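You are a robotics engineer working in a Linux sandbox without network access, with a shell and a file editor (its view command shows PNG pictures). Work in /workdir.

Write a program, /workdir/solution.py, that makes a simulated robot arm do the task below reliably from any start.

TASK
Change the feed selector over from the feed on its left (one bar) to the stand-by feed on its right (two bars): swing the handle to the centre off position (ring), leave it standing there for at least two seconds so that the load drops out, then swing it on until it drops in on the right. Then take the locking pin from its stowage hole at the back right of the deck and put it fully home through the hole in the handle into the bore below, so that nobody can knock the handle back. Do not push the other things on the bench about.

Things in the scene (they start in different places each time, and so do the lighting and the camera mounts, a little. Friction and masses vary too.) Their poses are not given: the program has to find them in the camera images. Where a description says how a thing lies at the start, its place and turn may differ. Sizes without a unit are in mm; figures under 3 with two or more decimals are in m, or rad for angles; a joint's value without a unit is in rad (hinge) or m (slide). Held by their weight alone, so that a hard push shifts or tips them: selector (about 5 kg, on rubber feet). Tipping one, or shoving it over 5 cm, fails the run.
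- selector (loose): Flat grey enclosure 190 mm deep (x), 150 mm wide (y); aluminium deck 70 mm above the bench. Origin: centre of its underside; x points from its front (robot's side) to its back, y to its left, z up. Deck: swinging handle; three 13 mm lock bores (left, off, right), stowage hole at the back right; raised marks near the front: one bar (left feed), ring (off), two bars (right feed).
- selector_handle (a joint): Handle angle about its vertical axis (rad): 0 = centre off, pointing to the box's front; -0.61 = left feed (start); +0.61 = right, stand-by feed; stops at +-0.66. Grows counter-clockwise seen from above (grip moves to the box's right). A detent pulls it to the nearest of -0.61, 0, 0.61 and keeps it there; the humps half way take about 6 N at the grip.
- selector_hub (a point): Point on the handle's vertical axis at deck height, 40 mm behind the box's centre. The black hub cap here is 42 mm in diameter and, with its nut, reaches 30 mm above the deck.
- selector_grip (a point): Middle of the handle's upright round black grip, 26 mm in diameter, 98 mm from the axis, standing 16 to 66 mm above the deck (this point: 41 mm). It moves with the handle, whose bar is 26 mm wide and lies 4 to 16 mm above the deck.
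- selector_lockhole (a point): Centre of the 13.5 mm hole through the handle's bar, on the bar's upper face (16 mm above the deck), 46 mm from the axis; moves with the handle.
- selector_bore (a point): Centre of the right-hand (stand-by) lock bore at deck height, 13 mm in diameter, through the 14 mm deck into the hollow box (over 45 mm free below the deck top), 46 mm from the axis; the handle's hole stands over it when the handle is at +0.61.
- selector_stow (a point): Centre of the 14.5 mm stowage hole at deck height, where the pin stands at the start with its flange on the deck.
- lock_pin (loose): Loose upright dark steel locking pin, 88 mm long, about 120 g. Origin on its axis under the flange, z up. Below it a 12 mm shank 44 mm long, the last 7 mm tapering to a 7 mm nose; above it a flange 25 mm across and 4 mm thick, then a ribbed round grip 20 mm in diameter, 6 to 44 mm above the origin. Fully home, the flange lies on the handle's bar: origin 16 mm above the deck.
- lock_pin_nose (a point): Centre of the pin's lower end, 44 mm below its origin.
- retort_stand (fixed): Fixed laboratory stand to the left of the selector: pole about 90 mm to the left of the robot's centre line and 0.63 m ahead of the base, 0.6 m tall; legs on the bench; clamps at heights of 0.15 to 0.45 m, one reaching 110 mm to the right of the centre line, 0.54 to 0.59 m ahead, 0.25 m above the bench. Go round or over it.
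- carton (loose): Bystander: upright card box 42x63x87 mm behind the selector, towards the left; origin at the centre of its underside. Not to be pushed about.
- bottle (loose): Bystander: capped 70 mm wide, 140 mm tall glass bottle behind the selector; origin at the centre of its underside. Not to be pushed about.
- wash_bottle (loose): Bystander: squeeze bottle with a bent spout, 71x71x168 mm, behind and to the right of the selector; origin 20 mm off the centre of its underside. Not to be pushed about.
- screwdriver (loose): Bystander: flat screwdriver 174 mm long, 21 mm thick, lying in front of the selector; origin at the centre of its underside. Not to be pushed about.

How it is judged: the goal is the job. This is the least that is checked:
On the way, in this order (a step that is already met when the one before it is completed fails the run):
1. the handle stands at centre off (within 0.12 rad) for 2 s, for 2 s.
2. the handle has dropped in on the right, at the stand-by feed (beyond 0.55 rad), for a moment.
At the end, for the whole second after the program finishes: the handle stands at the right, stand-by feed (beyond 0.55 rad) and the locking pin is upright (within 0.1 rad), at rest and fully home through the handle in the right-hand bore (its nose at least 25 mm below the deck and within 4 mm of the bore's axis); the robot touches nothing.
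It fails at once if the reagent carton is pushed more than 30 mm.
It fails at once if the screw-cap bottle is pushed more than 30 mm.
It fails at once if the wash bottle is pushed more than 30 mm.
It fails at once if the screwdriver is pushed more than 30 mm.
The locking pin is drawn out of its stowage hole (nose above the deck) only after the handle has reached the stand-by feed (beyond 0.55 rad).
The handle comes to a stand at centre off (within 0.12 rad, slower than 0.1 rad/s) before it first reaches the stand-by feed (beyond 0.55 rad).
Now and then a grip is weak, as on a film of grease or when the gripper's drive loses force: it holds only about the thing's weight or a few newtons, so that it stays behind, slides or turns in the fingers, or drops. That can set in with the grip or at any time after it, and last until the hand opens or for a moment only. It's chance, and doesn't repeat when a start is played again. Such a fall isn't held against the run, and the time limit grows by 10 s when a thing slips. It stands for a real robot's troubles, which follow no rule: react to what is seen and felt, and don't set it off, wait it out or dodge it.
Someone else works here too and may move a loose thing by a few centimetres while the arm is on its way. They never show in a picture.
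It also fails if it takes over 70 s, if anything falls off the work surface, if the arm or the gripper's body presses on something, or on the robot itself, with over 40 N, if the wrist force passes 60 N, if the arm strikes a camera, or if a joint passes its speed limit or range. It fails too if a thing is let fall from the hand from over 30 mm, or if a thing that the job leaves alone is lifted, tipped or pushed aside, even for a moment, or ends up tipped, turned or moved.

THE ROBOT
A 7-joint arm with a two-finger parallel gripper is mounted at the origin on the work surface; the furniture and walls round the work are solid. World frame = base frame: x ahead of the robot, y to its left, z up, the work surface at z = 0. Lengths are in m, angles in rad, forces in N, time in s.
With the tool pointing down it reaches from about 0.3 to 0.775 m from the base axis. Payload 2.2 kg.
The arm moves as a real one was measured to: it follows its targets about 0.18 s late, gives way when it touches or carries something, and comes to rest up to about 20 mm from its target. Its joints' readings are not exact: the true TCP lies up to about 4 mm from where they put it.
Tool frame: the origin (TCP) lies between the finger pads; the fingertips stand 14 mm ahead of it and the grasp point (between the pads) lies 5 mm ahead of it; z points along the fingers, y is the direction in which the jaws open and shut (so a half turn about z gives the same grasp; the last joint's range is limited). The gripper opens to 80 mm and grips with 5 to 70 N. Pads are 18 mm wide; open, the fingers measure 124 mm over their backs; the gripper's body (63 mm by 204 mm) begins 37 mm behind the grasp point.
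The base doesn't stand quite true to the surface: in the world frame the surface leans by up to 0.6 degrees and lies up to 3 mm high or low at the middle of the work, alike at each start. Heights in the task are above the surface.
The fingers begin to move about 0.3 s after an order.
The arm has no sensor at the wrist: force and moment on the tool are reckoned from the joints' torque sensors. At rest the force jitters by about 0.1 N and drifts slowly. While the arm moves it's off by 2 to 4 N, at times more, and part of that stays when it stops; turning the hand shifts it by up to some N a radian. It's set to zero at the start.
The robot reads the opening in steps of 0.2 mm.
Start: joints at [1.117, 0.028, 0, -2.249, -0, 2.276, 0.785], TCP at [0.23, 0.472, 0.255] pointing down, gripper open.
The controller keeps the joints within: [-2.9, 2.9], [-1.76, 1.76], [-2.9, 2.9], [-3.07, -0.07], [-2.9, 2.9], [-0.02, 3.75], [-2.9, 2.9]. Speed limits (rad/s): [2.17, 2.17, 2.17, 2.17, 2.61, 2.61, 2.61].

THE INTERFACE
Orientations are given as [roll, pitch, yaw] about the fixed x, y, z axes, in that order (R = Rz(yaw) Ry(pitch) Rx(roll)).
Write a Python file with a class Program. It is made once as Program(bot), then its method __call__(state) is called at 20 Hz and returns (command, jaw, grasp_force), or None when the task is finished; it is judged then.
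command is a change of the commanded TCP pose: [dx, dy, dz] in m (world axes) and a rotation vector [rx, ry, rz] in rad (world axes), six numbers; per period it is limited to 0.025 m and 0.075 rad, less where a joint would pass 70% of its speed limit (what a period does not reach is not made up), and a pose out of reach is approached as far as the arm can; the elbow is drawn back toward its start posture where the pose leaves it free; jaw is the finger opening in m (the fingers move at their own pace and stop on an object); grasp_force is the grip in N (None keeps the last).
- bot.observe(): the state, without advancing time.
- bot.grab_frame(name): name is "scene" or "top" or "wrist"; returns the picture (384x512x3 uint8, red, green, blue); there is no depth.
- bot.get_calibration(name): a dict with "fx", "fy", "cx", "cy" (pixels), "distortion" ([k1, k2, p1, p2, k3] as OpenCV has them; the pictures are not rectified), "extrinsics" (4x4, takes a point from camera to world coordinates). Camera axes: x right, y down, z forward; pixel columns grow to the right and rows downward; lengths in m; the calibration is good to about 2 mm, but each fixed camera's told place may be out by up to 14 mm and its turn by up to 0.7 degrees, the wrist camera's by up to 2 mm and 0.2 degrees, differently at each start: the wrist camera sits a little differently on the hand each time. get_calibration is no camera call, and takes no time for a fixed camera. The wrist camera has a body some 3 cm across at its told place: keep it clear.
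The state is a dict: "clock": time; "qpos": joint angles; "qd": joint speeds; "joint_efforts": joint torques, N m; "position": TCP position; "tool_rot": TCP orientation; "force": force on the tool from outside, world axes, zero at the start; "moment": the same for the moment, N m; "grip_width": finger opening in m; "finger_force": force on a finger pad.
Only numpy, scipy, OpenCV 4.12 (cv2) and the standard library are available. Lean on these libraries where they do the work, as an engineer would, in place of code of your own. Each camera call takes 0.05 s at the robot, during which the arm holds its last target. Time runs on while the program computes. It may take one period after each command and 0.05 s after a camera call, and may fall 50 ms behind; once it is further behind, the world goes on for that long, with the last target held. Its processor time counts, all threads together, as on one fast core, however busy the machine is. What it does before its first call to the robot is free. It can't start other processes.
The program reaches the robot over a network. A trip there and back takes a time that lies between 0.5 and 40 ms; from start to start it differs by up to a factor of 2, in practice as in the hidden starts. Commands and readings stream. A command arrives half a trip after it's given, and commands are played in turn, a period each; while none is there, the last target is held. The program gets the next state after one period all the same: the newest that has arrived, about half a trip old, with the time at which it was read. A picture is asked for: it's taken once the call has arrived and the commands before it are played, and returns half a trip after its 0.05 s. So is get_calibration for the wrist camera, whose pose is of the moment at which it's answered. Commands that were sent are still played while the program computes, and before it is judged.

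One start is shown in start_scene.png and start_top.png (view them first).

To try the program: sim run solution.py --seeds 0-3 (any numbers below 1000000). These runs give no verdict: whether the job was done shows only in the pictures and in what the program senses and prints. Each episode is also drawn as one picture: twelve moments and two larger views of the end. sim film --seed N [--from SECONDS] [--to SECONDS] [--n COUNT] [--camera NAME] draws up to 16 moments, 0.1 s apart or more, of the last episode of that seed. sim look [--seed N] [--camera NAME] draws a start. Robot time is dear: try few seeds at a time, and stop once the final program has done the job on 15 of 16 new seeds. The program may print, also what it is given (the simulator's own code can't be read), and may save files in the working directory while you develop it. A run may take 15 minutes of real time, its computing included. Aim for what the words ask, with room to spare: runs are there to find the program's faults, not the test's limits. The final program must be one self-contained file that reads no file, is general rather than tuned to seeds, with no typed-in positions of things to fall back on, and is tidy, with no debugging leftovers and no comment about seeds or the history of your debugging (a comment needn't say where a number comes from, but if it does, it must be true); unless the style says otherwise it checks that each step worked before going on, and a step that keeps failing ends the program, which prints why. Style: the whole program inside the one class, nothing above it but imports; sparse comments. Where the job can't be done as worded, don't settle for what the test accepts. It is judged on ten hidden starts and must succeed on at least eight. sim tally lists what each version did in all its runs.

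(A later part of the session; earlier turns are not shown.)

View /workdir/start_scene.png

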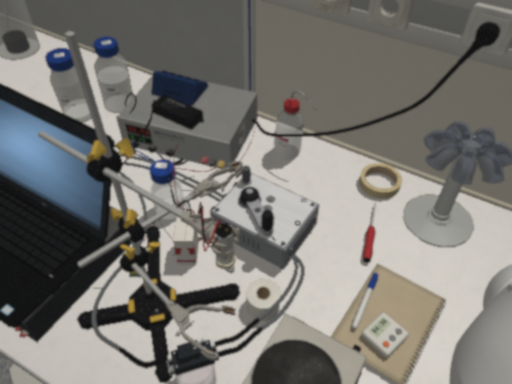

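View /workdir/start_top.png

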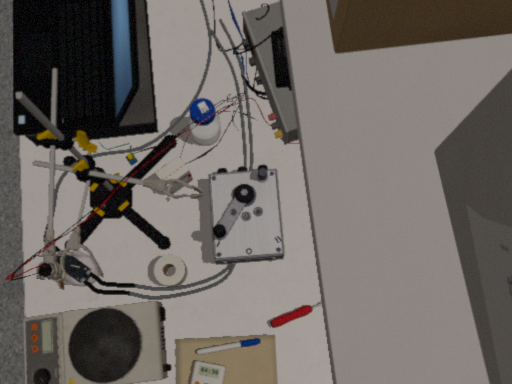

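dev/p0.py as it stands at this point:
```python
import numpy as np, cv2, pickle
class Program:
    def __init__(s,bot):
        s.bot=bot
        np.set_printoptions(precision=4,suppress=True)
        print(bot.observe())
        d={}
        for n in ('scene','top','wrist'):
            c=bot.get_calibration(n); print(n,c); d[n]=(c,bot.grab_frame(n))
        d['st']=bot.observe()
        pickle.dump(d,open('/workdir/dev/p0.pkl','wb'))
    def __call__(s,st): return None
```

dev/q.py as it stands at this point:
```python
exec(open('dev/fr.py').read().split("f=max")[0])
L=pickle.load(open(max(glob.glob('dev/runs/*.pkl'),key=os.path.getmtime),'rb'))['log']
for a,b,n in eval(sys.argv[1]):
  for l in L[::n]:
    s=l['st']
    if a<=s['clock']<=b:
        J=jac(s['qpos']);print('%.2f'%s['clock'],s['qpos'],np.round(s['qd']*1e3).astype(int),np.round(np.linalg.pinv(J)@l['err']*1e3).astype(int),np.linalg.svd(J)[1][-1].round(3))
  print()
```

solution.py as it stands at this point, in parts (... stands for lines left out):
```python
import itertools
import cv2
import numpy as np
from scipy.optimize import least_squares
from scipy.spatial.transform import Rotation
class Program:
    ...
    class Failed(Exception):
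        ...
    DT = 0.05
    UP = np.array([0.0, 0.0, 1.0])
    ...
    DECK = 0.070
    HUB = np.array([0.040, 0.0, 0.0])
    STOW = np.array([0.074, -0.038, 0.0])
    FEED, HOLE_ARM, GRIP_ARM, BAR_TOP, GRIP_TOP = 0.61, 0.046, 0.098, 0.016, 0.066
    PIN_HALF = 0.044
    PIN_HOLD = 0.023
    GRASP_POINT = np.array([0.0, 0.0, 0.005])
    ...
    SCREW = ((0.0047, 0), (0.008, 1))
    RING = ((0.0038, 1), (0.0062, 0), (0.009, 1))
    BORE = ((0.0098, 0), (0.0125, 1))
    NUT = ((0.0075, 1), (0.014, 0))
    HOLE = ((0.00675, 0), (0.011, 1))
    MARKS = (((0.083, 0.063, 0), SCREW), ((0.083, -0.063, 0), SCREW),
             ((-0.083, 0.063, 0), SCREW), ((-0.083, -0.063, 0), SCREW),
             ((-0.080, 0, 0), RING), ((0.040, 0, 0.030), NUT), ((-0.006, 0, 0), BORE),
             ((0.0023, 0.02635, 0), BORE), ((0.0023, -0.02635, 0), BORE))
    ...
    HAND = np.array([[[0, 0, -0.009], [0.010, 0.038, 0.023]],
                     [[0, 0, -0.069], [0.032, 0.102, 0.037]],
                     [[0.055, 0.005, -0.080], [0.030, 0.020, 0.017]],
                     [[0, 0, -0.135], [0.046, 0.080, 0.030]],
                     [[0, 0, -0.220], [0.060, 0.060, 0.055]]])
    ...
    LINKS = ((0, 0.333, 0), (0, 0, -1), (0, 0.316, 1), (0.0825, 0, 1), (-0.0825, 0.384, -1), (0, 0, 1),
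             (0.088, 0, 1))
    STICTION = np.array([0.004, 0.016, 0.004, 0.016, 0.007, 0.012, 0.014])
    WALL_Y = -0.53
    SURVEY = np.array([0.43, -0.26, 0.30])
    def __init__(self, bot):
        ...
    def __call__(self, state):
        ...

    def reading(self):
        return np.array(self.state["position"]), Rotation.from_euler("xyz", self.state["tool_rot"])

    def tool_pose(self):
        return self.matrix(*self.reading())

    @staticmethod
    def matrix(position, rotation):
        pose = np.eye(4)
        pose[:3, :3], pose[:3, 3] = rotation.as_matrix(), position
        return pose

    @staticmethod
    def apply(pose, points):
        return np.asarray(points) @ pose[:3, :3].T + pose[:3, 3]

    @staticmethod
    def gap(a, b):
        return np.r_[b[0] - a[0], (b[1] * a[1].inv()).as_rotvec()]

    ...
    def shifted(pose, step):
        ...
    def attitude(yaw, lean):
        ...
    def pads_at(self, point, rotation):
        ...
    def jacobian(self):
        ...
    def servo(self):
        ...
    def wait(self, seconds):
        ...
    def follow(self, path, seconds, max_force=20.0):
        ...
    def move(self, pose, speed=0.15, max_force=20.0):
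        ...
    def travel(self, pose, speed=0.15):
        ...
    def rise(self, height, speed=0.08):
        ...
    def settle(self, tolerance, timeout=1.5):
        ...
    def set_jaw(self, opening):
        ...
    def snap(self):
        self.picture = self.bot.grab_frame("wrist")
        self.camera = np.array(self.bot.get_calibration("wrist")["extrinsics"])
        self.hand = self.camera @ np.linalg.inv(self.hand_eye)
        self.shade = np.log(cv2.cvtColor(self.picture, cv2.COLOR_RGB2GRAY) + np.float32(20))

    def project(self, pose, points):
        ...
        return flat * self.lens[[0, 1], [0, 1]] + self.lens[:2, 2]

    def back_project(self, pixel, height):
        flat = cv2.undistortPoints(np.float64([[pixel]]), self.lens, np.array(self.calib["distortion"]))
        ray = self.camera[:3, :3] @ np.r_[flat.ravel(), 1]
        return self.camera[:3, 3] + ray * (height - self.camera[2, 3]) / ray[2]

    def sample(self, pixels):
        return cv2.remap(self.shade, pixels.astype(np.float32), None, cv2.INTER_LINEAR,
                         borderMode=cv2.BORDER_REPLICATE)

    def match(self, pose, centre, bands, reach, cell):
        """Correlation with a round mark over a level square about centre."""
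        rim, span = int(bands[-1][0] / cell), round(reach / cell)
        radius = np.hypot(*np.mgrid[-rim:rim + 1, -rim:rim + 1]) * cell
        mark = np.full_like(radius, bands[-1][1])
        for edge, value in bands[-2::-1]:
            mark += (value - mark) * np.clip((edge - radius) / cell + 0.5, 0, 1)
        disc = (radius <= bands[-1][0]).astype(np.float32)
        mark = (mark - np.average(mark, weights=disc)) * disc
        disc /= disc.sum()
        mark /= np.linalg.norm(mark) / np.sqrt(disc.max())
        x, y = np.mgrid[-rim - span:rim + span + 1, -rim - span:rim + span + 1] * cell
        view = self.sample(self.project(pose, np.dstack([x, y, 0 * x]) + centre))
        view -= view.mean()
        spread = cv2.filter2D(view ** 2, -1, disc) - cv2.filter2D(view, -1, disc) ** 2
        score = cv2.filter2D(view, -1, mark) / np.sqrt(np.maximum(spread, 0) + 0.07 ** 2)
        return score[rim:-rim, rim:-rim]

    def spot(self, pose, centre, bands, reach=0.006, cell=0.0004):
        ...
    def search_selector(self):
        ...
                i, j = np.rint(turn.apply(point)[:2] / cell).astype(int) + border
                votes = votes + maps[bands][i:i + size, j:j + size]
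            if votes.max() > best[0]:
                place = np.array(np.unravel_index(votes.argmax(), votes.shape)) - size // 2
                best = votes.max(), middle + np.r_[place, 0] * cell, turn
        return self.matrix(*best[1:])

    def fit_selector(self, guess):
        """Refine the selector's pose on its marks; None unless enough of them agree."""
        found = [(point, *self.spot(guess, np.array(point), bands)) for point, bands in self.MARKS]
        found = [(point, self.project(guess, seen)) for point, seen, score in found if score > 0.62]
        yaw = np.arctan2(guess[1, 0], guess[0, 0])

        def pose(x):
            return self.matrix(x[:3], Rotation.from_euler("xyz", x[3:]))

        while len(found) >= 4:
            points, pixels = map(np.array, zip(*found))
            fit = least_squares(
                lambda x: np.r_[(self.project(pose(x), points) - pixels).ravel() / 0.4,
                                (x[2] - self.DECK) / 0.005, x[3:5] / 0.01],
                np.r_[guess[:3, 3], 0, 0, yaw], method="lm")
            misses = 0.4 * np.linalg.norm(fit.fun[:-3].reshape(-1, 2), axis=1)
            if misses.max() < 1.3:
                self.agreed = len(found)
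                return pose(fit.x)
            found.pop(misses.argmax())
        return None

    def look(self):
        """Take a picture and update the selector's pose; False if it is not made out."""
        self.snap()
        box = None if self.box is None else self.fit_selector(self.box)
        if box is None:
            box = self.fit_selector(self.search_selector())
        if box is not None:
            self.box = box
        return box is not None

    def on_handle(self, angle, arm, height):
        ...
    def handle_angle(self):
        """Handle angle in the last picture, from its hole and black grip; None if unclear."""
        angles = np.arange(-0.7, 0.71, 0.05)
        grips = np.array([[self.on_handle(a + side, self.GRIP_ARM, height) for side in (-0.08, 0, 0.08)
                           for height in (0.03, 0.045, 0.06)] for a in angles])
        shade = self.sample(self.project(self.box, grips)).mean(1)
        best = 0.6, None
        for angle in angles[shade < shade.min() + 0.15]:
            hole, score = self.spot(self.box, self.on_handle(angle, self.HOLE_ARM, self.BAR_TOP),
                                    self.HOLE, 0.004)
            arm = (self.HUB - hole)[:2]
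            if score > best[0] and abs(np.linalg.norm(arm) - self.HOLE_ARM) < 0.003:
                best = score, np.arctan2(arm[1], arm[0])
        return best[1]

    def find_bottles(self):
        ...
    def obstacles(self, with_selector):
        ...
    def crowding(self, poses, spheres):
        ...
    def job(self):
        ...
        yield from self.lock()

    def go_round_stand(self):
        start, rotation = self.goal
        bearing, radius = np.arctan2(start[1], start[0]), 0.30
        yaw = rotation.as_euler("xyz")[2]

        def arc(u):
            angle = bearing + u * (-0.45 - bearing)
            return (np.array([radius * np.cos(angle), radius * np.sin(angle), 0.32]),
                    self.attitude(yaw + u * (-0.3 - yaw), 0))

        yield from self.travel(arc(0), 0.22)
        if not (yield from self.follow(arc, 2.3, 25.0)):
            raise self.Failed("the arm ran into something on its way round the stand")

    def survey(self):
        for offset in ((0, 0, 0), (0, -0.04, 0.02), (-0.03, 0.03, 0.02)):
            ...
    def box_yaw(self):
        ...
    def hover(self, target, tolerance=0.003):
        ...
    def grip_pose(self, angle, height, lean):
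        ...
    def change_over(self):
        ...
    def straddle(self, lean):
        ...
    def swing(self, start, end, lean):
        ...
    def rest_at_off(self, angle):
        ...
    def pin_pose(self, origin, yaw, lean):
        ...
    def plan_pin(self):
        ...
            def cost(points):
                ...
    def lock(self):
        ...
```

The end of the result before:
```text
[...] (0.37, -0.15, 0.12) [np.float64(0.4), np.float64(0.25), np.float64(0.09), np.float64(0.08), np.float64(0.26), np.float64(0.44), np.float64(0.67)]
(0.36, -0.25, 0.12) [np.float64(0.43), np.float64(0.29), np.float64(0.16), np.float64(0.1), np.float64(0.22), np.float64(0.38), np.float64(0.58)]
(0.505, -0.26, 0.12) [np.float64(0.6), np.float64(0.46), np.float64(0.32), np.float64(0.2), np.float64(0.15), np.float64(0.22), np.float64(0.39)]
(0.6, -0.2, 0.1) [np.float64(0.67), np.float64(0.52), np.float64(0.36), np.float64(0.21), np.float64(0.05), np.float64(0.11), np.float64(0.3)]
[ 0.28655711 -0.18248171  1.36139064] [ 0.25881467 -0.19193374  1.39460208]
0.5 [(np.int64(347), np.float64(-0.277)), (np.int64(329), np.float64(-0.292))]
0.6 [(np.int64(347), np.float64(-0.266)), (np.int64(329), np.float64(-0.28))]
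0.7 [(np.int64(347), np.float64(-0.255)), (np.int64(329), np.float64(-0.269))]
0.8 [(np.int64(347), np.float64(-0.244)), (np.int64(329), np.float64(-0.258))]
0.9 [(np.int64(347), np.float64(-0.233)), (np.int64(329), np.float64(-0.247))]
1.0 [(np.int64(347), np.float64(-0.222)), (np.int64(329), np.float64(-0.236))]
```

```bash
cd /workdir; cat > dev/dist.py <<'E'
import numpy as np,pickle,cv2
c=pickle.load(open('dev/p0.pkl','rb'))['top'][0];E=c['extrinsics']
def bp(u,v,z):
    r=E[:3,:3]@[(u-c['cx'])/c['fx'],(v-c['cy'])/c['fy'],1];return E[:3,3]+r*(z-E[2,3])/r[2]
sift=cv2.SIFT_create(contrastThreshold=.01)
ref=cv2.imread('dev/looks/top_1.png',0);mask=np.zeros_like(ref);mask[230:,60:210]=1;mask[140:230,90:180]=1;mask[320:,:290]=1;mask[:150,90:200]=1
k0,d0=sift.detectAndCompute(ref,mask);out=[]
for s in (0,1,2,7,8,9,10,14,17,20,23,24,28,32,35,12,13,31):
    im=cv2.imread(f'dev/looks/top_{s}.png');k,d=sift.detectAndCompute(cv2.cvtColor(im,6),None)
    m=[a for a,b in cv2.BFMatcher().knnMatch(d0,d,k=2) if a.distance<.8*b.distance]
    H,inl=cv2.estimateAffine2D(np.float32([k[a.trainIdx].pt for a in m]),np.float32([k0[a.queryIdx].pt for a in m]),ransacReprojThreshold=2)
    w=cv2.warpAffine(im,H,(512,384));g=cv2.GaussianBlur(cv2.cvtColor(w,6),(0,0),3)[180:270,205:275];v,u=np.unravel_index(g.argmin(),g.shape)
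    cv2.circle(w,(u+205,v+180),3,(0,0,255));print(s,inl.sum(),bp(u+205,v+180,.13).round(3));w=w[120:290,140:330].copy();cv2.putText(w,str(s),(2,15),0,.6,(0,255,0),2);out.append(w)
cv2.imwrite('m.png',cv2.resize(np.vstack([np.hstack(out[i:i+6]) for i in (0,6,12)]),None,fx=1.7,fy=1.7))
E
python3 dev/dist.py
```

View /workdir/m.png

```text
0 118 [ 0.514 -0.176  0.13 ]
1 465 [ 0.473 -0.122  0.13 ]
2 129 [ 0.527 -0.187  0.13 ]
7 116 [ 0.477 -0.177  0.13 ]
8 94 [ 0.486 -0.098  0.13 ]
9 105 [ 0.475 -0.165  0.13 ]
10 131 [ 0.528 -0.138  0.13 ]
14 98 [ 0.491 -0.176  0.13 ]
17 169 [ 0.456 -0.127  0.13 ]
20 82 [ 0.464 -0.167  0.13 ]
23 113 [ 0.47  -0.105  0.13 ]
24 154 [ 0.52  -0.169  0.13 ]
28 107 [ 0.446 -0.117  0.13 ]
32 128 [ 0.492 -0.15   0.13 ]
35 112 [ 0.429 -0.14   0.13 ]
12 144 [ 0.494 -0.164  0.13 ]
13 103 [ 0.487 -0.19   0.13 ]
31 100 [ 0.528 -0.191  0.13 ]
```

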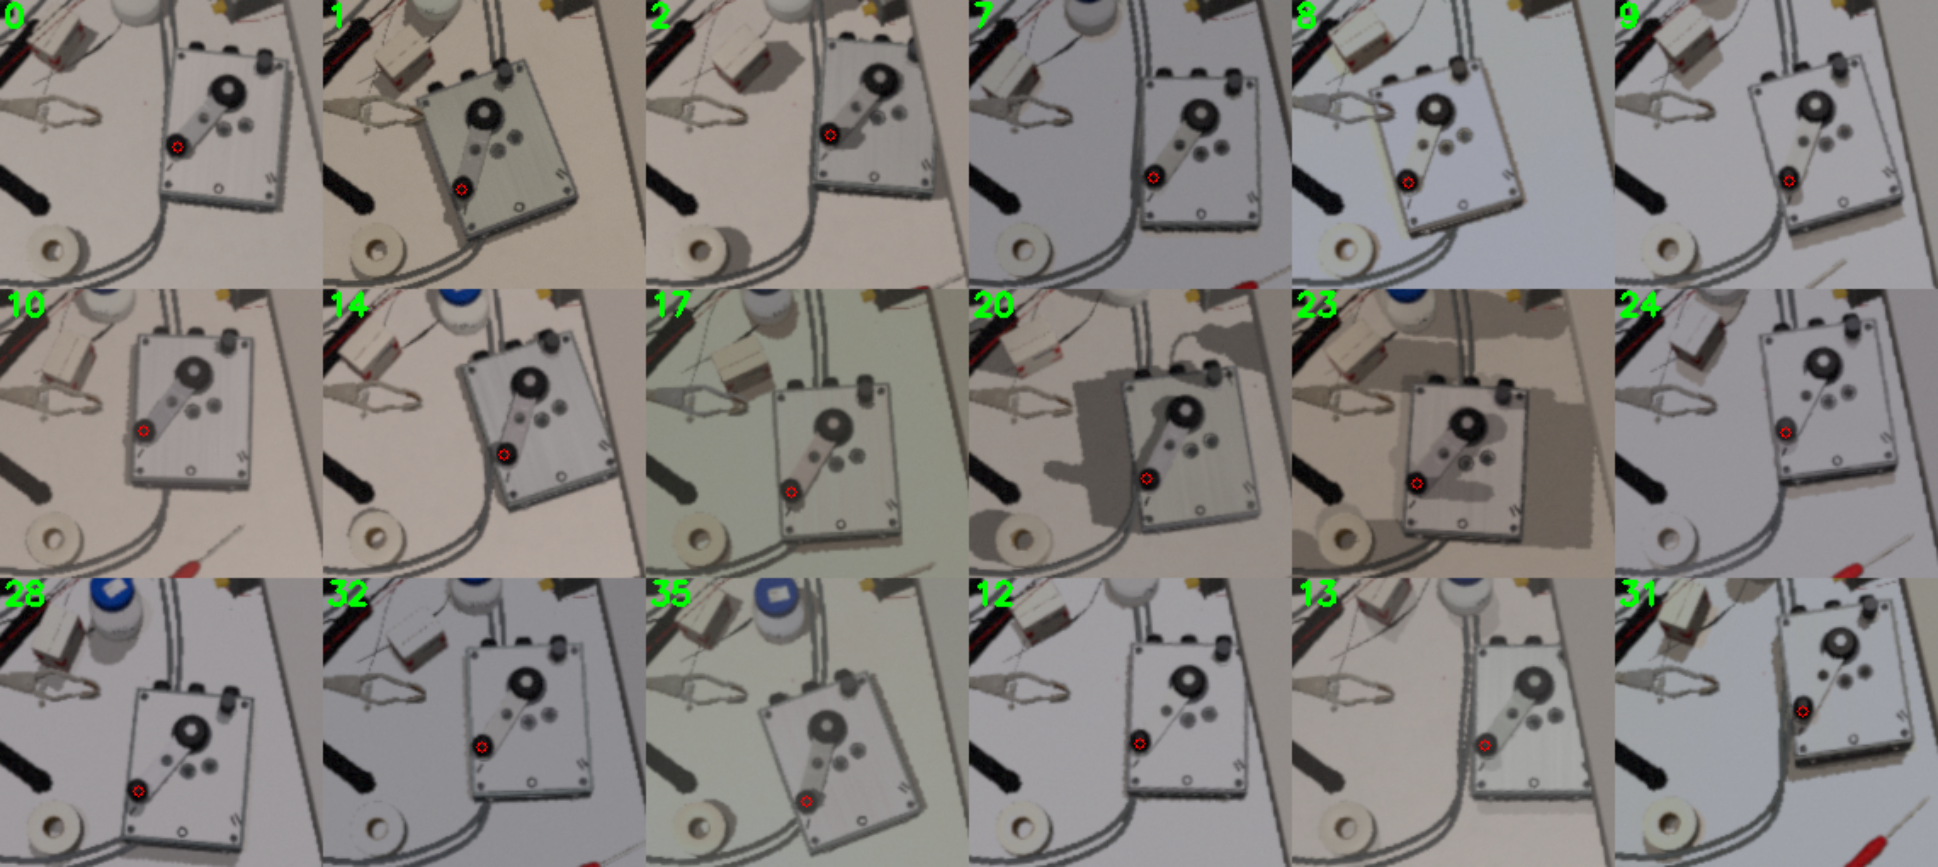

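```bash
cd /workdir; python3 - <<'E'
s=open('solution.py').read()
a=s.index('    def fit_selector(self');b=s.index('    def look(self')
s=s[:a]+'''    @staticmethod
    def arc(centre, radius, angles, dark_inside=True):
        """Outline rows (point, tangent); seen from above, the dark side is on the tangent's left."""
        cos, sin, zero = np.cos(angles), np.sin(angles), 0 * angles
        return np.c_[np.c_[cos, sin, zero] * radius + centre, np.c_[-sin, cos, zero] * (2 * dark_inside - 1)]

    @staticmethod
    def line(start, end, count):
        along = np.subtract(end, start)
        return np.c_[np.linspace(start, end, count), np.tile(along / np.linalg.norm(along), (count, 1))]

    def selector_outline(self, pose):
        around = np.linspace(0, 2 * np.pi, 14, endpoint=False)
        parts = [self.arc(point, bands[-2][0], around, bands[-1][1] == 1) for point, bands in self.MARKS]
        corners = np.array([[1, 1, 0], [1, -1, 0], [-1, -1, 0], [-1, 1, 0], [1, 1, 0]]) * self.PLATE
        parts += [self.line(a, b, 20)[1:-1] for a, b in zip(corners, corners[1:])]
        eye = self.apply(np.linalg.inv(pose), self.camera[:3, 3]) - self.HUB
        near = np.arctan2(eye[1], eye[0]) + np.linspace(-1.3, 1.3, 12)
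        parts += [self.arc(self.HUB + 0.002 * self.UP, 0.0245, near),
                  self.arc(self.HUB + 0.022 * self.UP, 0.021, near + np.pi)]
        return np.vstack(parts)

    def in_view(self, pose, points):
        """Which points are in the picture and not behind the fingers or the gripper's body."""
        pixels = self.project(pose, points)
        eye = self.hand_eye[:3, 3]
        rays = self.apply(np.linalg.inv(self.hand) @ pose, points) - eye
        share = (eye[0] - 0.010) / np.maximum(-rays[..., 0], 1e-6)
        crossing = eye + rays * share[..., None]
        hidden = ((share < 1) & (crossing[..., 2] < 0.017)
                  & (np.abs(crossing[..., 1]) > self.state["grip_width"] / 2 - 0.003))
        return ((pixels > 5) & (pixels < [506, 346])).all(-1) & ~hidden

    def normals(self, pose, outline):
        pixels = self.project(pose, outline[:, :3])
        along = self.project(pose, outline[:, :3] + 1e-4 * outline[:, 3:]) - pixels
        return pixels, along[..., ::-1] * [-1, 1] / np.linalg.norm(along, axis=-1, keepdims=True)

    def edge_strength(self, pixels, normals):
        """Rise in brightness across an outline, relative to the local brightness."""
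        slope = self.sample(pixels.reshape(-1, pixels.shape[-2], 2), self.slope)
        return (slope.reshape(pixels.shape) * normals).sum(-1)

    def best_of(self, poses, outline):
        """Index of the pose whose outline lies best on the picture's edges."""
        pixels, normals = self.normals(poses, outline)
        strength = np.clip(self.edge_strength(pixels, normals), -0.03, 0.07)
        return (strength * self.in_view(poses, outline[:, :3])).sum(1).argmax()

    def fit_outline(self, pose_of, outline_of, x, expected, spread):
        """Fit pose parameters x to the picture's edges; returns x and which points in view agree."""
        for reach in (4.0, 2.5, 2.0):
            outline = outline_of(pose_of(x))
            shown = self.in_view(pose_of(x), outline[:, :3])
            if shown.sum() < 12:
                return x, np.zeros(1, bool)
            outline = outline[shown]
            pixels, normals = self.normals(pose_of(x), outline)
            offsets = np.arange(-reach, reach + 0.1, 0.5)
            probes = pixels[:, None] + offsets[:, None] * normals[:, None]
            rise = (self.sample(probes, self.gradient) * normals[:, None]).sum(-1)
            peak = rise.argmax(1)
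            rows = np.arange(len(peak))
            found = (peak > 0) & (peak < len(offsets) - 1)
            found &= self.edge_strength(probes, normals[:, None])[rows, peak] > 0.018
            peak = np.clip(peak, 1, len(offsets) - 2)
            a, b, c = (rise[rows, peak + k] for k in (-1, 0, 1))
            shift = offsets[peak] + 0.25 * (a - c) / np.minimum(a - 2 * b + c, -1e-6)

            def misses(x):
                return ((self.project(pose_of(x), outline[:, :3]) - pixels) * normals).sum(1) - shift

            def residuals(x):
                miss = misses(x)[found] / 0.6
                return np.r_[0.6 * np.sign(miss) * np.sqrt(np.log1p(miss ** 2)), (x - expected) / spread]

            x = least_squares(residuals, x, method="lm", x_scale=spread, xtol=1e-4, ftol=1e-3).x
        self._dbg = outline, misses(x), found, shown, pose_of(x)
        return x, found & (np.abs(misses(x)) < 1.0)

    def placed(self, x):
        return self.matrix(x[..., :3], Rotation.from_euler("xyz", x[..., 3:]))

    def fit_selector(self, guess):
        """Refine the selector's pose on its edges; None unless enough of them agree."""
        x = np.r_[guess[:3, 3], Rotation.from_matrix(guess[:3, :3]).as_euler("xyz")]
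        trials = np.tile(x, (21 * 21, 1))
        trials[:, :2] += np.mgrid[-10:11, -10:11].reshape(2, -1).T * 0.0012
        x = trials[self.best_of(self.placed(trials), self.selector_outline(guess))]
        x, agree = self.fit_outline(self.placed, self.selector_outline, x, x * [1, 1, 1, 0, 0, 1],
                                    np.array([0.01, 0.01, 0.004, 0.008, 0.008, 0.02]))
        self.agreed = int(agree.sum()), len(agree)
        return self.placed(x) if agree.sum() >= 30 and agree.mean() > 0.5 else None

'''+s[b:]
s=s.replace('''        pose = np.eye(4)
        pose[:3, :3], pose[:3, 3] = rotation.as_matrix(), position
''','''        pose = np.zeros(np.shape(position)[:-1] + (4, 4))
        pose[..., :3, :3], pose[..., :3, 3], pose[..., 3, 3] = rotation.as_matrix(), position, 1
''')
s=s.replace('''        return np.asarray(points) @ pose[:3, :3].T + pose[:3, 3]
''','''        shift = pose[:3, 3] if pose.ndim == 2 else pose[:, None, :3, 3]
        return np.asarray(points) @ np.swapaxes(pose[..., :3, :3], -1, -2) + shift
''')
s=s.replace('''        self.shade = np.log(cv2.cvtColor(self.picture, cv2.COLOR_RGB2GRAY) + np.float32(20))
''','''        grey = cv2.cvtColor(self.picture.astype(np.float32), cv2.COLOR_RGB2GRAY) + 20
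        self.shade = np.log(grey)
        self.gradient = np.dstack([cv2.Sobel(grey, -1, *axis, scale=1 / 8) for axis in ((1, 0), (0, 1))])
        self.slope = self.gradient / cv2.blur(grey, (3, 3))[..., None]
''')
s=s.replace('''    def sample(self, pixels):
        return cv2.remap(self.shade, pixels''','''    @staticmethod
    def sample(pixels, image):
        return cv2.remap(image, pixels''')
s=s.replace("0 * x]) + centre))","0 * x]) + centre), self.shade)").replace("self.project(self.box, grips))","self.project(self.box, grips), self.shade)")
s=s.replace("    STOW =","    PLATE = np.array([0.092, 0.072, 0.0])\n    STOW =")
s=s.replace("def arc(u):","def around(u):").replace("arc(0), 0.22","around(0), 0.22").replace("follow(arc,","follow(around,")
open('solution.py','w').write(s)
E
cat > dev/off.py <<'E'
import sys,pickle,glob,time,os,cv2,numpy as np;sys.path.insert(0,'.')
from solution import Program
from scipy.spatial.transform import Rotation
np.set_printoptions(precision=2,suppress=True,linewidth=200)
def runs(): return sorted(glob.glob('dev/runs/*.pkl'),key=os.path.getmtime)
class B:
    def __init__(s,f): s.d=pickle.load(open(f,'rb'));s.fr=s.d['fr'];s.k=0
    def observe(s): return s.fr[s.k]['st']
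    def get_calibration(s,n): return dict(s.d['calib'],extrinsics=s.fr[s.k]['cam'])
    def grab_frame(s,n): return s.fr[s.k]['im']
def load(f):
    b=B(f);p=Program(b);p.hand_eye=b.d['he'];return b,p
def at(b,p,k):
    b.k=k;p.state=b.observe();p.snap()
def draw(p,z=1.3,crop=None):
    im=cv2.resize(p.picture[...,::-1],None,fx=z,fy=z,interpolation=cv2.INTER_CUBIC);o,m,f,sh,pose=p._dbg
    for px,mm,ff in zip(p.project(pose,o[:,:3]),m,f): cv2.circle(im,tuple(int(v) for v in ((px+.5)*z-.5)*16),int(12*z**.5),(0,255,0) if ff and abs(mm)<1 else (0,0,255),-1,16,4)
    return im if crop is None else im[int(crop[0]*z):int(crop[1]*z),int(crop[2]*z):int(crop[3]*z)]
def sheet(I,n):
    while len(I)%n:I.append(I[0]*0)
    cv2.imwrite('m.png',np.vstack([np.hstack(I[i:i+n]) for i in range(0,len(I),n)]))
E
cat > dev/t1.py <<'E'
exec(open('dev/off.py').read())
I=[];G={}
for f in runs():
    b,p=load(f)
    for k in range(len(b.fr)):
        at(b,p,k);t=time.time();ok=p.look();print(k,ok,'%.2f'%(time.time()-t),p.agreed,p.box[:3,3]*1e3,Rotation.from_matrix(p.box[:3,:3]).as_euler('xyz')*100)
        if k in(0,2,7):I.append(draw(p))
        o,m,fo,sh,pose=p._dbg;gid=np.repeat(np.arange(15),[14]*9+[18]*4+[12,12])[sh];dep=p.apply(np.linalg.inv(p.camera)@pose,o[:,:3])[:,2]
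        for g in set(gid): G.setdefault(g,[]).extend((-m*dep/270*1e3)[(gid==g)&fo])
for g in sorted(G): print(g,len(G[g]),np.percentile(G[g],[25,50,75]))
sheet(I,3)
E
python3 dev/t1.py
```

View /workdir/m.png

```text
0 True 0.27 (152, 222) [ 543.79 -323.2    62.01] [  0.22  -0.09 -14.84]
1 True 0.04 (94, 185) [ 539.05 -325.04   61.5 ] [  0.67   0.22 -14.96]
2 False 0.28 (77, 164) [ 539.05 -325.04   61.5 ] [  0.67   0.22 -14.96]
3 False 0.26 (73, 178) [ 539.05 -325.04   61.5 ] [  0.67   0.22 -14.96]
4 False 0.28 (75, 171) [ 539.05 -325.04   61.5 ] [  0.67   0.22 -14.96]
5 False 0.28 (60, 171) [ 539.05 -325.04   61.5 ] [  0.67   0.22 -14.96]
6 True 0.04 (150, 222) [ 543.91 -324.94   59.9 ] [  0.21  -0.12 -14.88]
7 False 0.27 (48, 130) [ 543.91 -324.94   59.9 ] [  0.21  -0.12 -14.88]
0 True 0.23 (152, 218) [ 543.75 -183.13   65.47] [ 0.03 -0.41 15.47]
1 True 0.04 (83, 160) [ 540.69 -182.47   62.91] [ 0.58 -0.65 16.44]
2 False 0.27 (38, 155) [ 540.69 -182.47   62.91] [ 0.58 -0.65 16.44]
3 False 0.27 (65, 178) [ 540.69 -182.47   62.91] [ 0.58 -0.65 16.44]
4 False 0.27 (55, 177) [ 540.69 -182.47   62.91] [ 0.58 -0.65 16.44]
5 False 0.27 (62, 153) [ 540.69 -182.47   62.91] [ 0.58 -0.65 16.44]
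6 True 0.04 (135, 203) [ 543.15 -184.11   62.59] [ 0.16 -0.4  15.01]
7 False 0.27 (17, 69) [ 543.15 -184.11   62.59] [ 0.16 -0.4  15.01]
0 90 [-1.04 -0.33  0.64]
1 120 [-0.87 -0.45  0.39]
2 52 [-1.   -0.15  0.45]
3 58 [-0.97 -0.32  0.46]
4 64 [-1.1  -0.25  0.62]
5 166 [-0.22  0.15  0.61]
6 128 [0.07 0.39 0.68]
7 99 [-0.16  0.26  0.84]
8 115 [-0.05  0.28  0.65]
9 206 [-0.31  0.    0.23]
10 182 [0.02 0.17 0.84]
11 92 [0.01 0.33 0.78]
12 150 [-0.02  0.21  0.59]
13 56 [0.62 0.88 1.17]
14 165 [-0.75 -0.4  -0.16]
```

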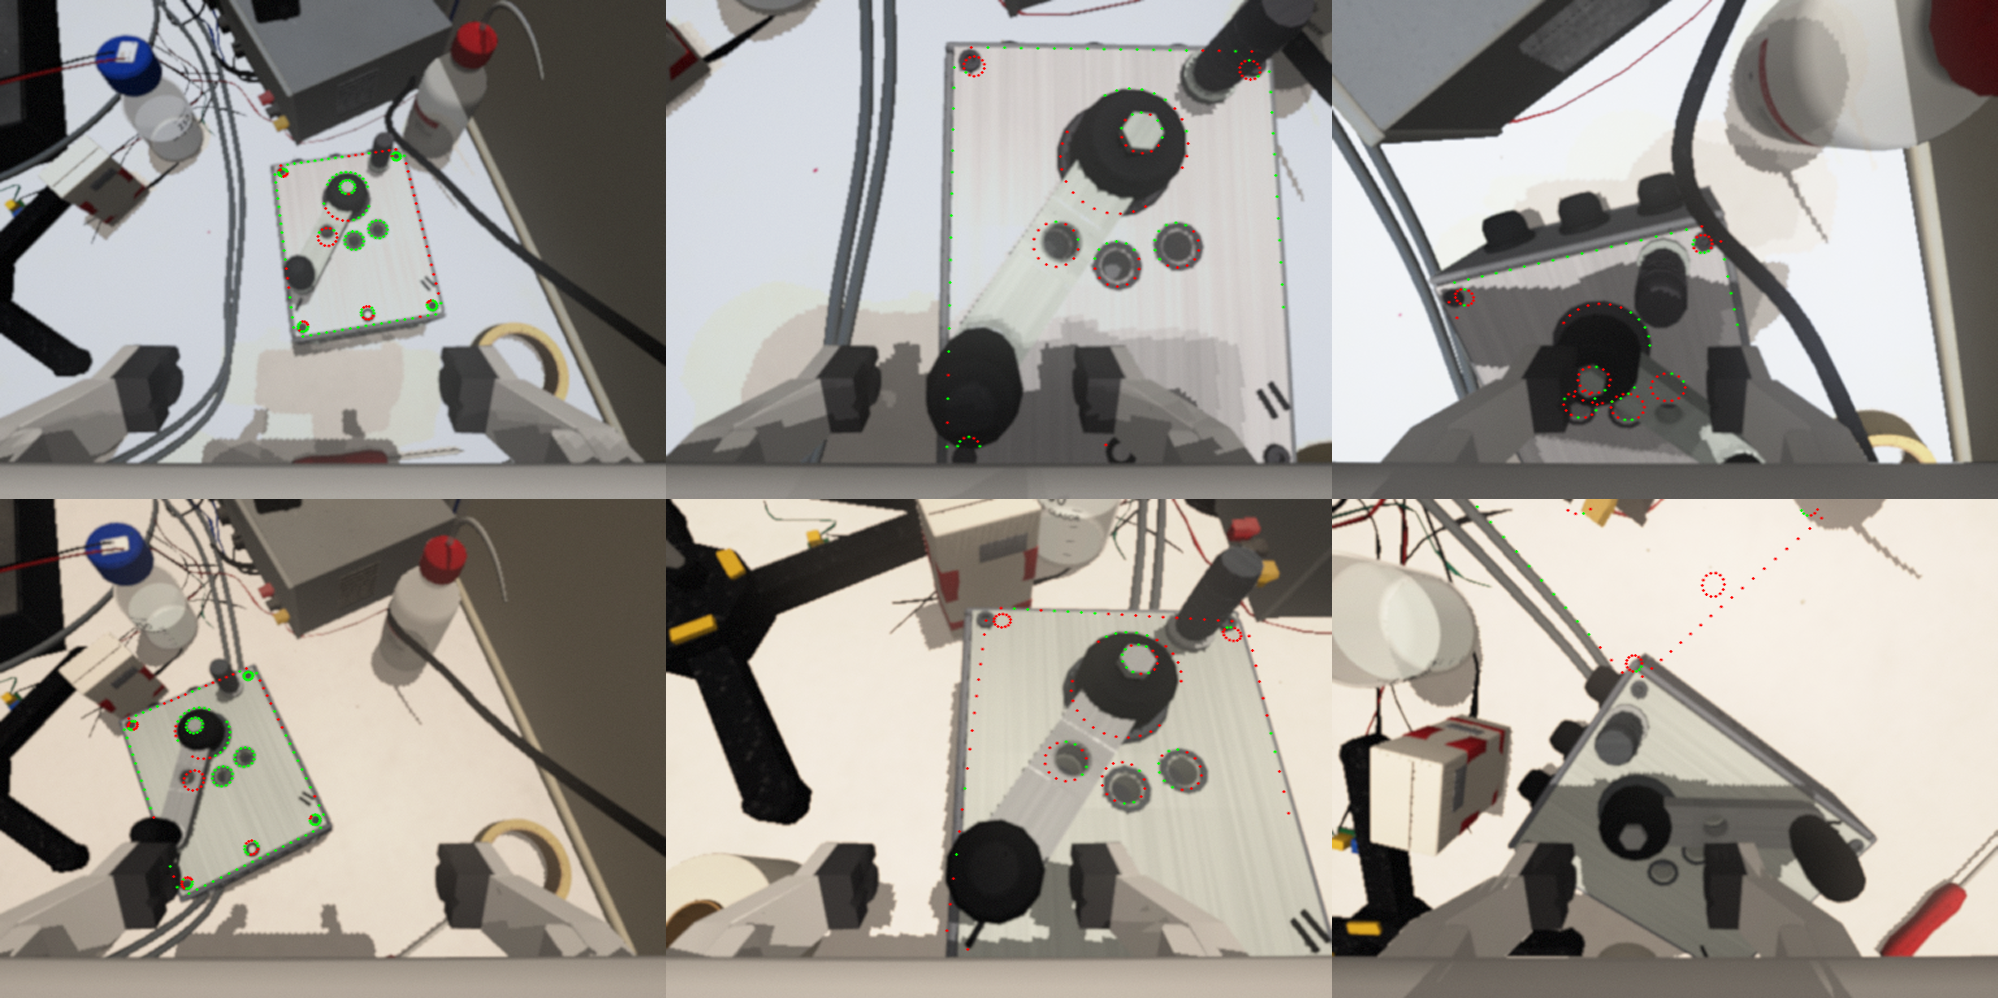

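```bash
cd /workdir; cat > dev/t2.py <<'E'
exec(open('dev/off.py').read())
np.set_printoptions(precision=1)
I=[]
for f in runs():
    b,p=load(f)
    for k in (2,3,4,5):
        at(b,p,k);box=b.fr[k]['box'];o=p.selector_outline(box);sh=p.in_view(box,o[:,:3]);gid=np.repeat(np.arange(15),[14]*9+[18]*4+[12,12])
        n=np.c_[o[:,4],-o[:,3],0*o[:,0]];off=np.arange(-3.5,3.5,.1)*1e-3
        prof=p.sample(p.project(box,o[:,None,:3]+off[:,None]*n[:,None]),np.exp(p.shade));pk=off[np.gradient(cv2.GaussianBlur(prof,(9,1),2),axis=1).argmax(1)]*1e3
        print(k,np.array([np.median(pk[(gid==g)&sh]) if ((gid==g)&sh).sum()>4 else np.nan for g in range(15)]))
        if k in(2,5): I.append(cv2.resize(p.picture[:230,150:450,::-1] if k==2 else p.picture[:230,50:350,::-1],None,fx=3.3,fy=3.3,interpolation=cv2.INTER_CUBIC))
sheet(I,2)
E
python3 dev/t2.py
```

View /workdir/m.png

```text
2 [ 0.3  0.1  0.1  nan  nan  0.8  0.4 -2.   0.3  2.4  3.   nan  2.1  0.9 -1.9]
3 [ 0.3  0.5  nan  nan -0.3  0.9 -1.6  0.6  0.4  2.4  2.   1.4  1.8  0.8 -1.7]
4 [ 0.4  0.4  nan  nan -0.7  0.8 -2.2  0.5  0.5  nan  1.7  1.4  1.9  0.7 -1.7]
5 [ 0.4  0.5  nan  0.3  nan  0.7  0.4  0.5  0.4  2.1  2.   nan  0.7  0.8 -2.3]
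2 [ 0.3  0.8  nan  nan  nan  0.6  0.6 -0.5  0.6  2.7  2.3  nan  1.7  1.2 -1.5]
3 [ 0.3  0.6  nan  nan  0.2  0.8  0.1  0.4  0.4  2.   2.2  nan  2.1  1.4 -2.1]
4 [ 0.3  0.5  nan  nan  0.6  0.8  0.9  0.4  0.5  2.4  1.5  nan  1.7  1.  -1.6]
5 [ 0.3 -0.4  nan  nan  nan  0.8  0.6  0.6 -0.9  0.9  0.7  nan  2.5  0.8 -0.8]
```

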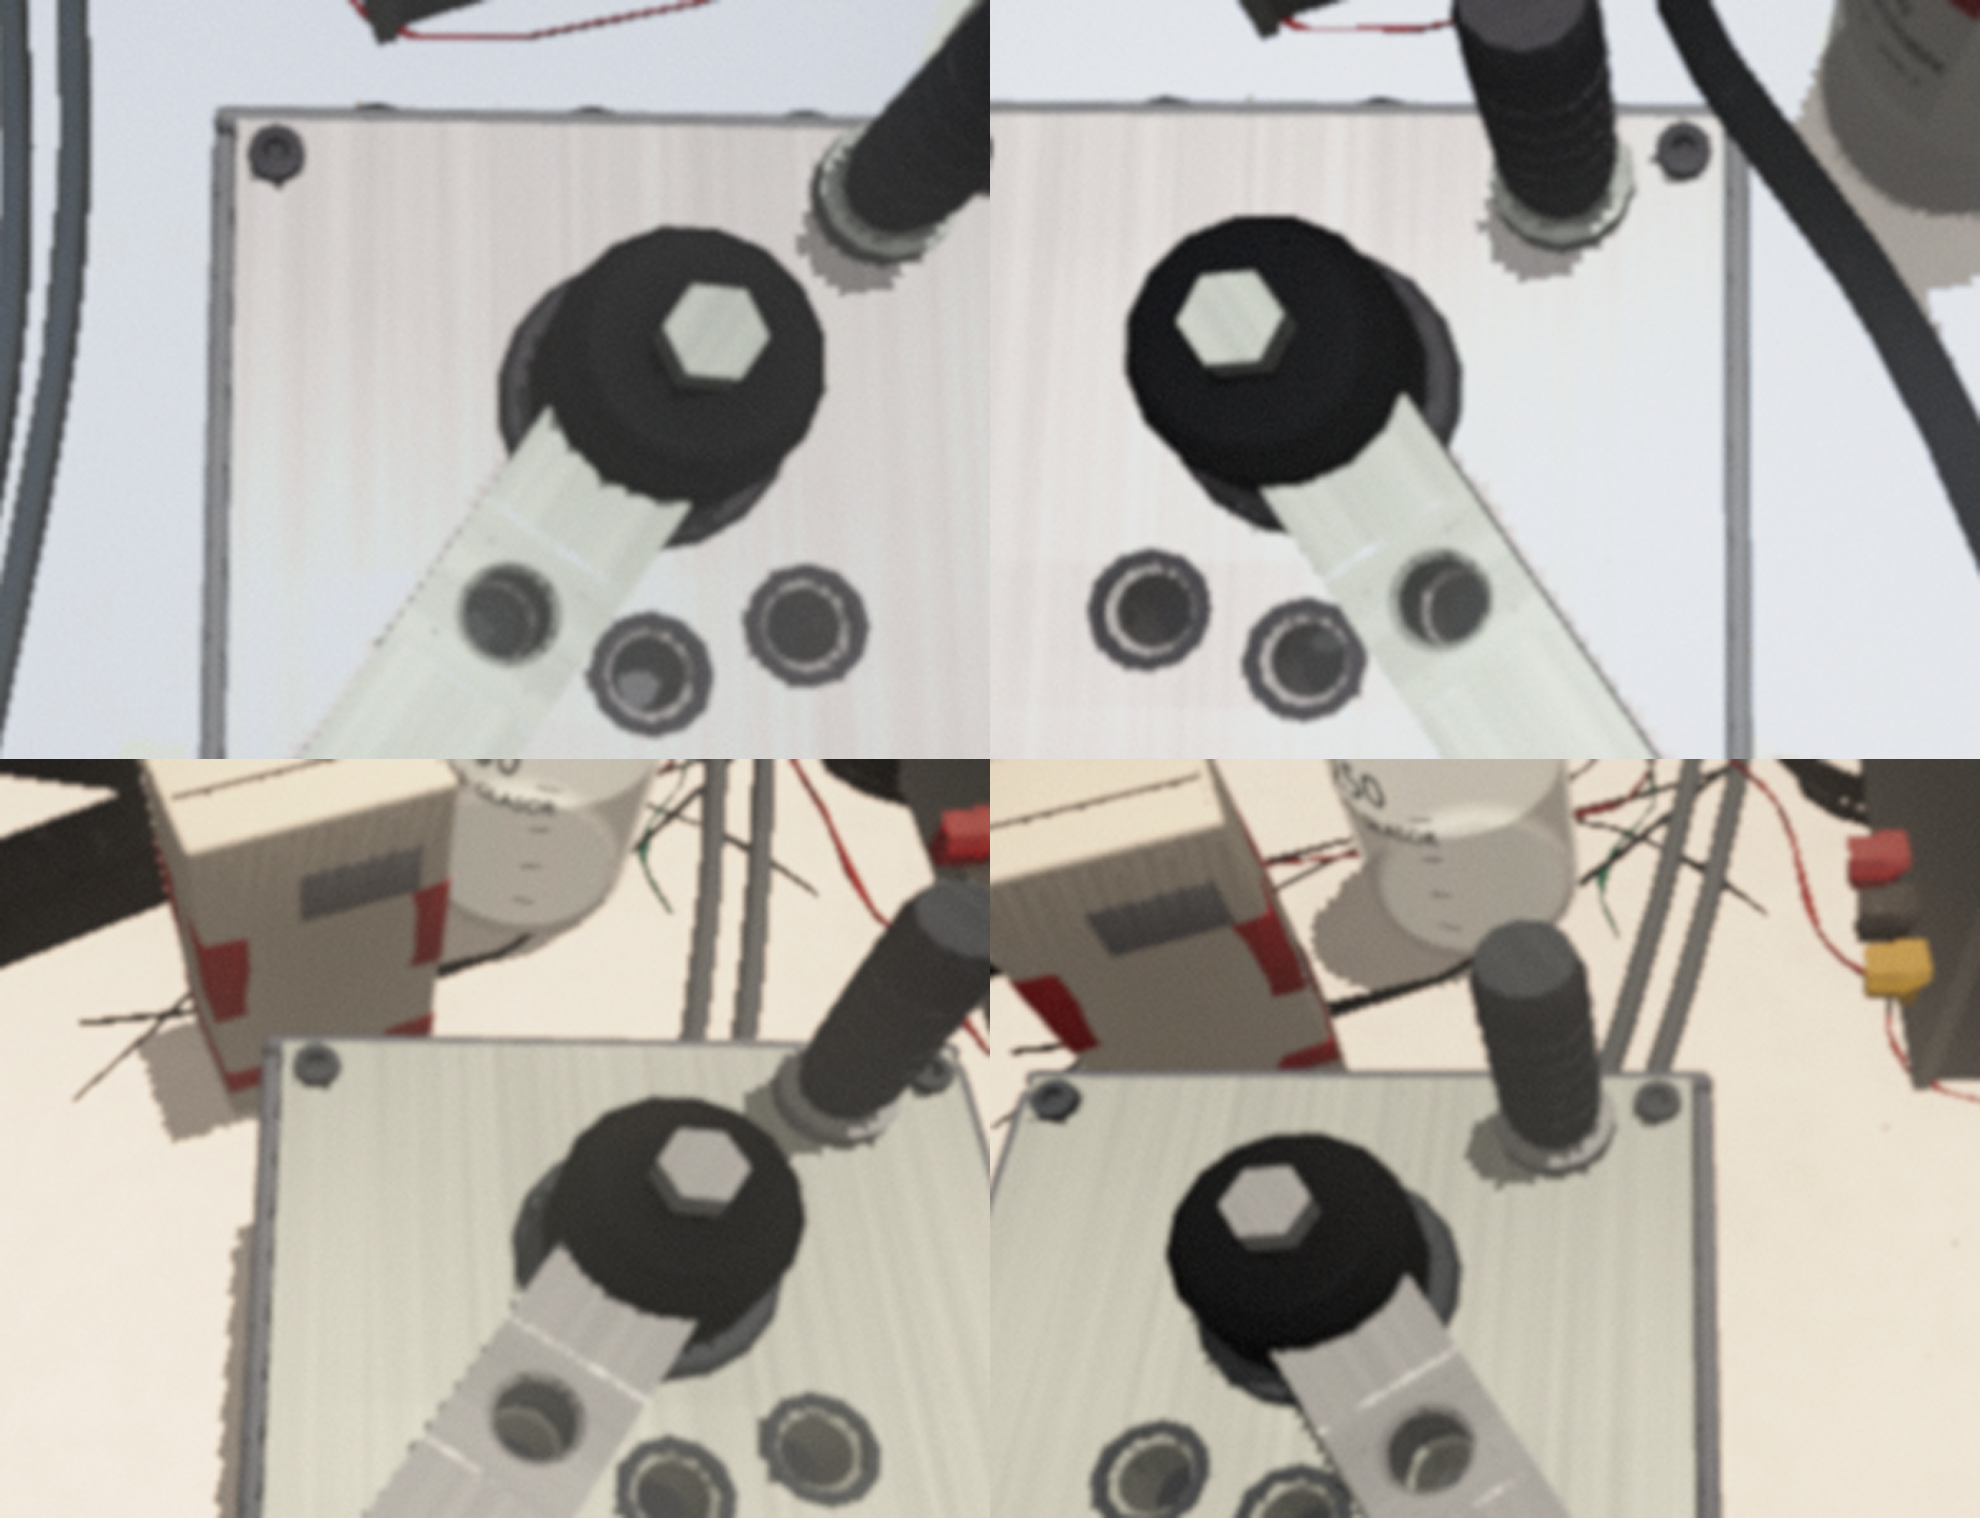

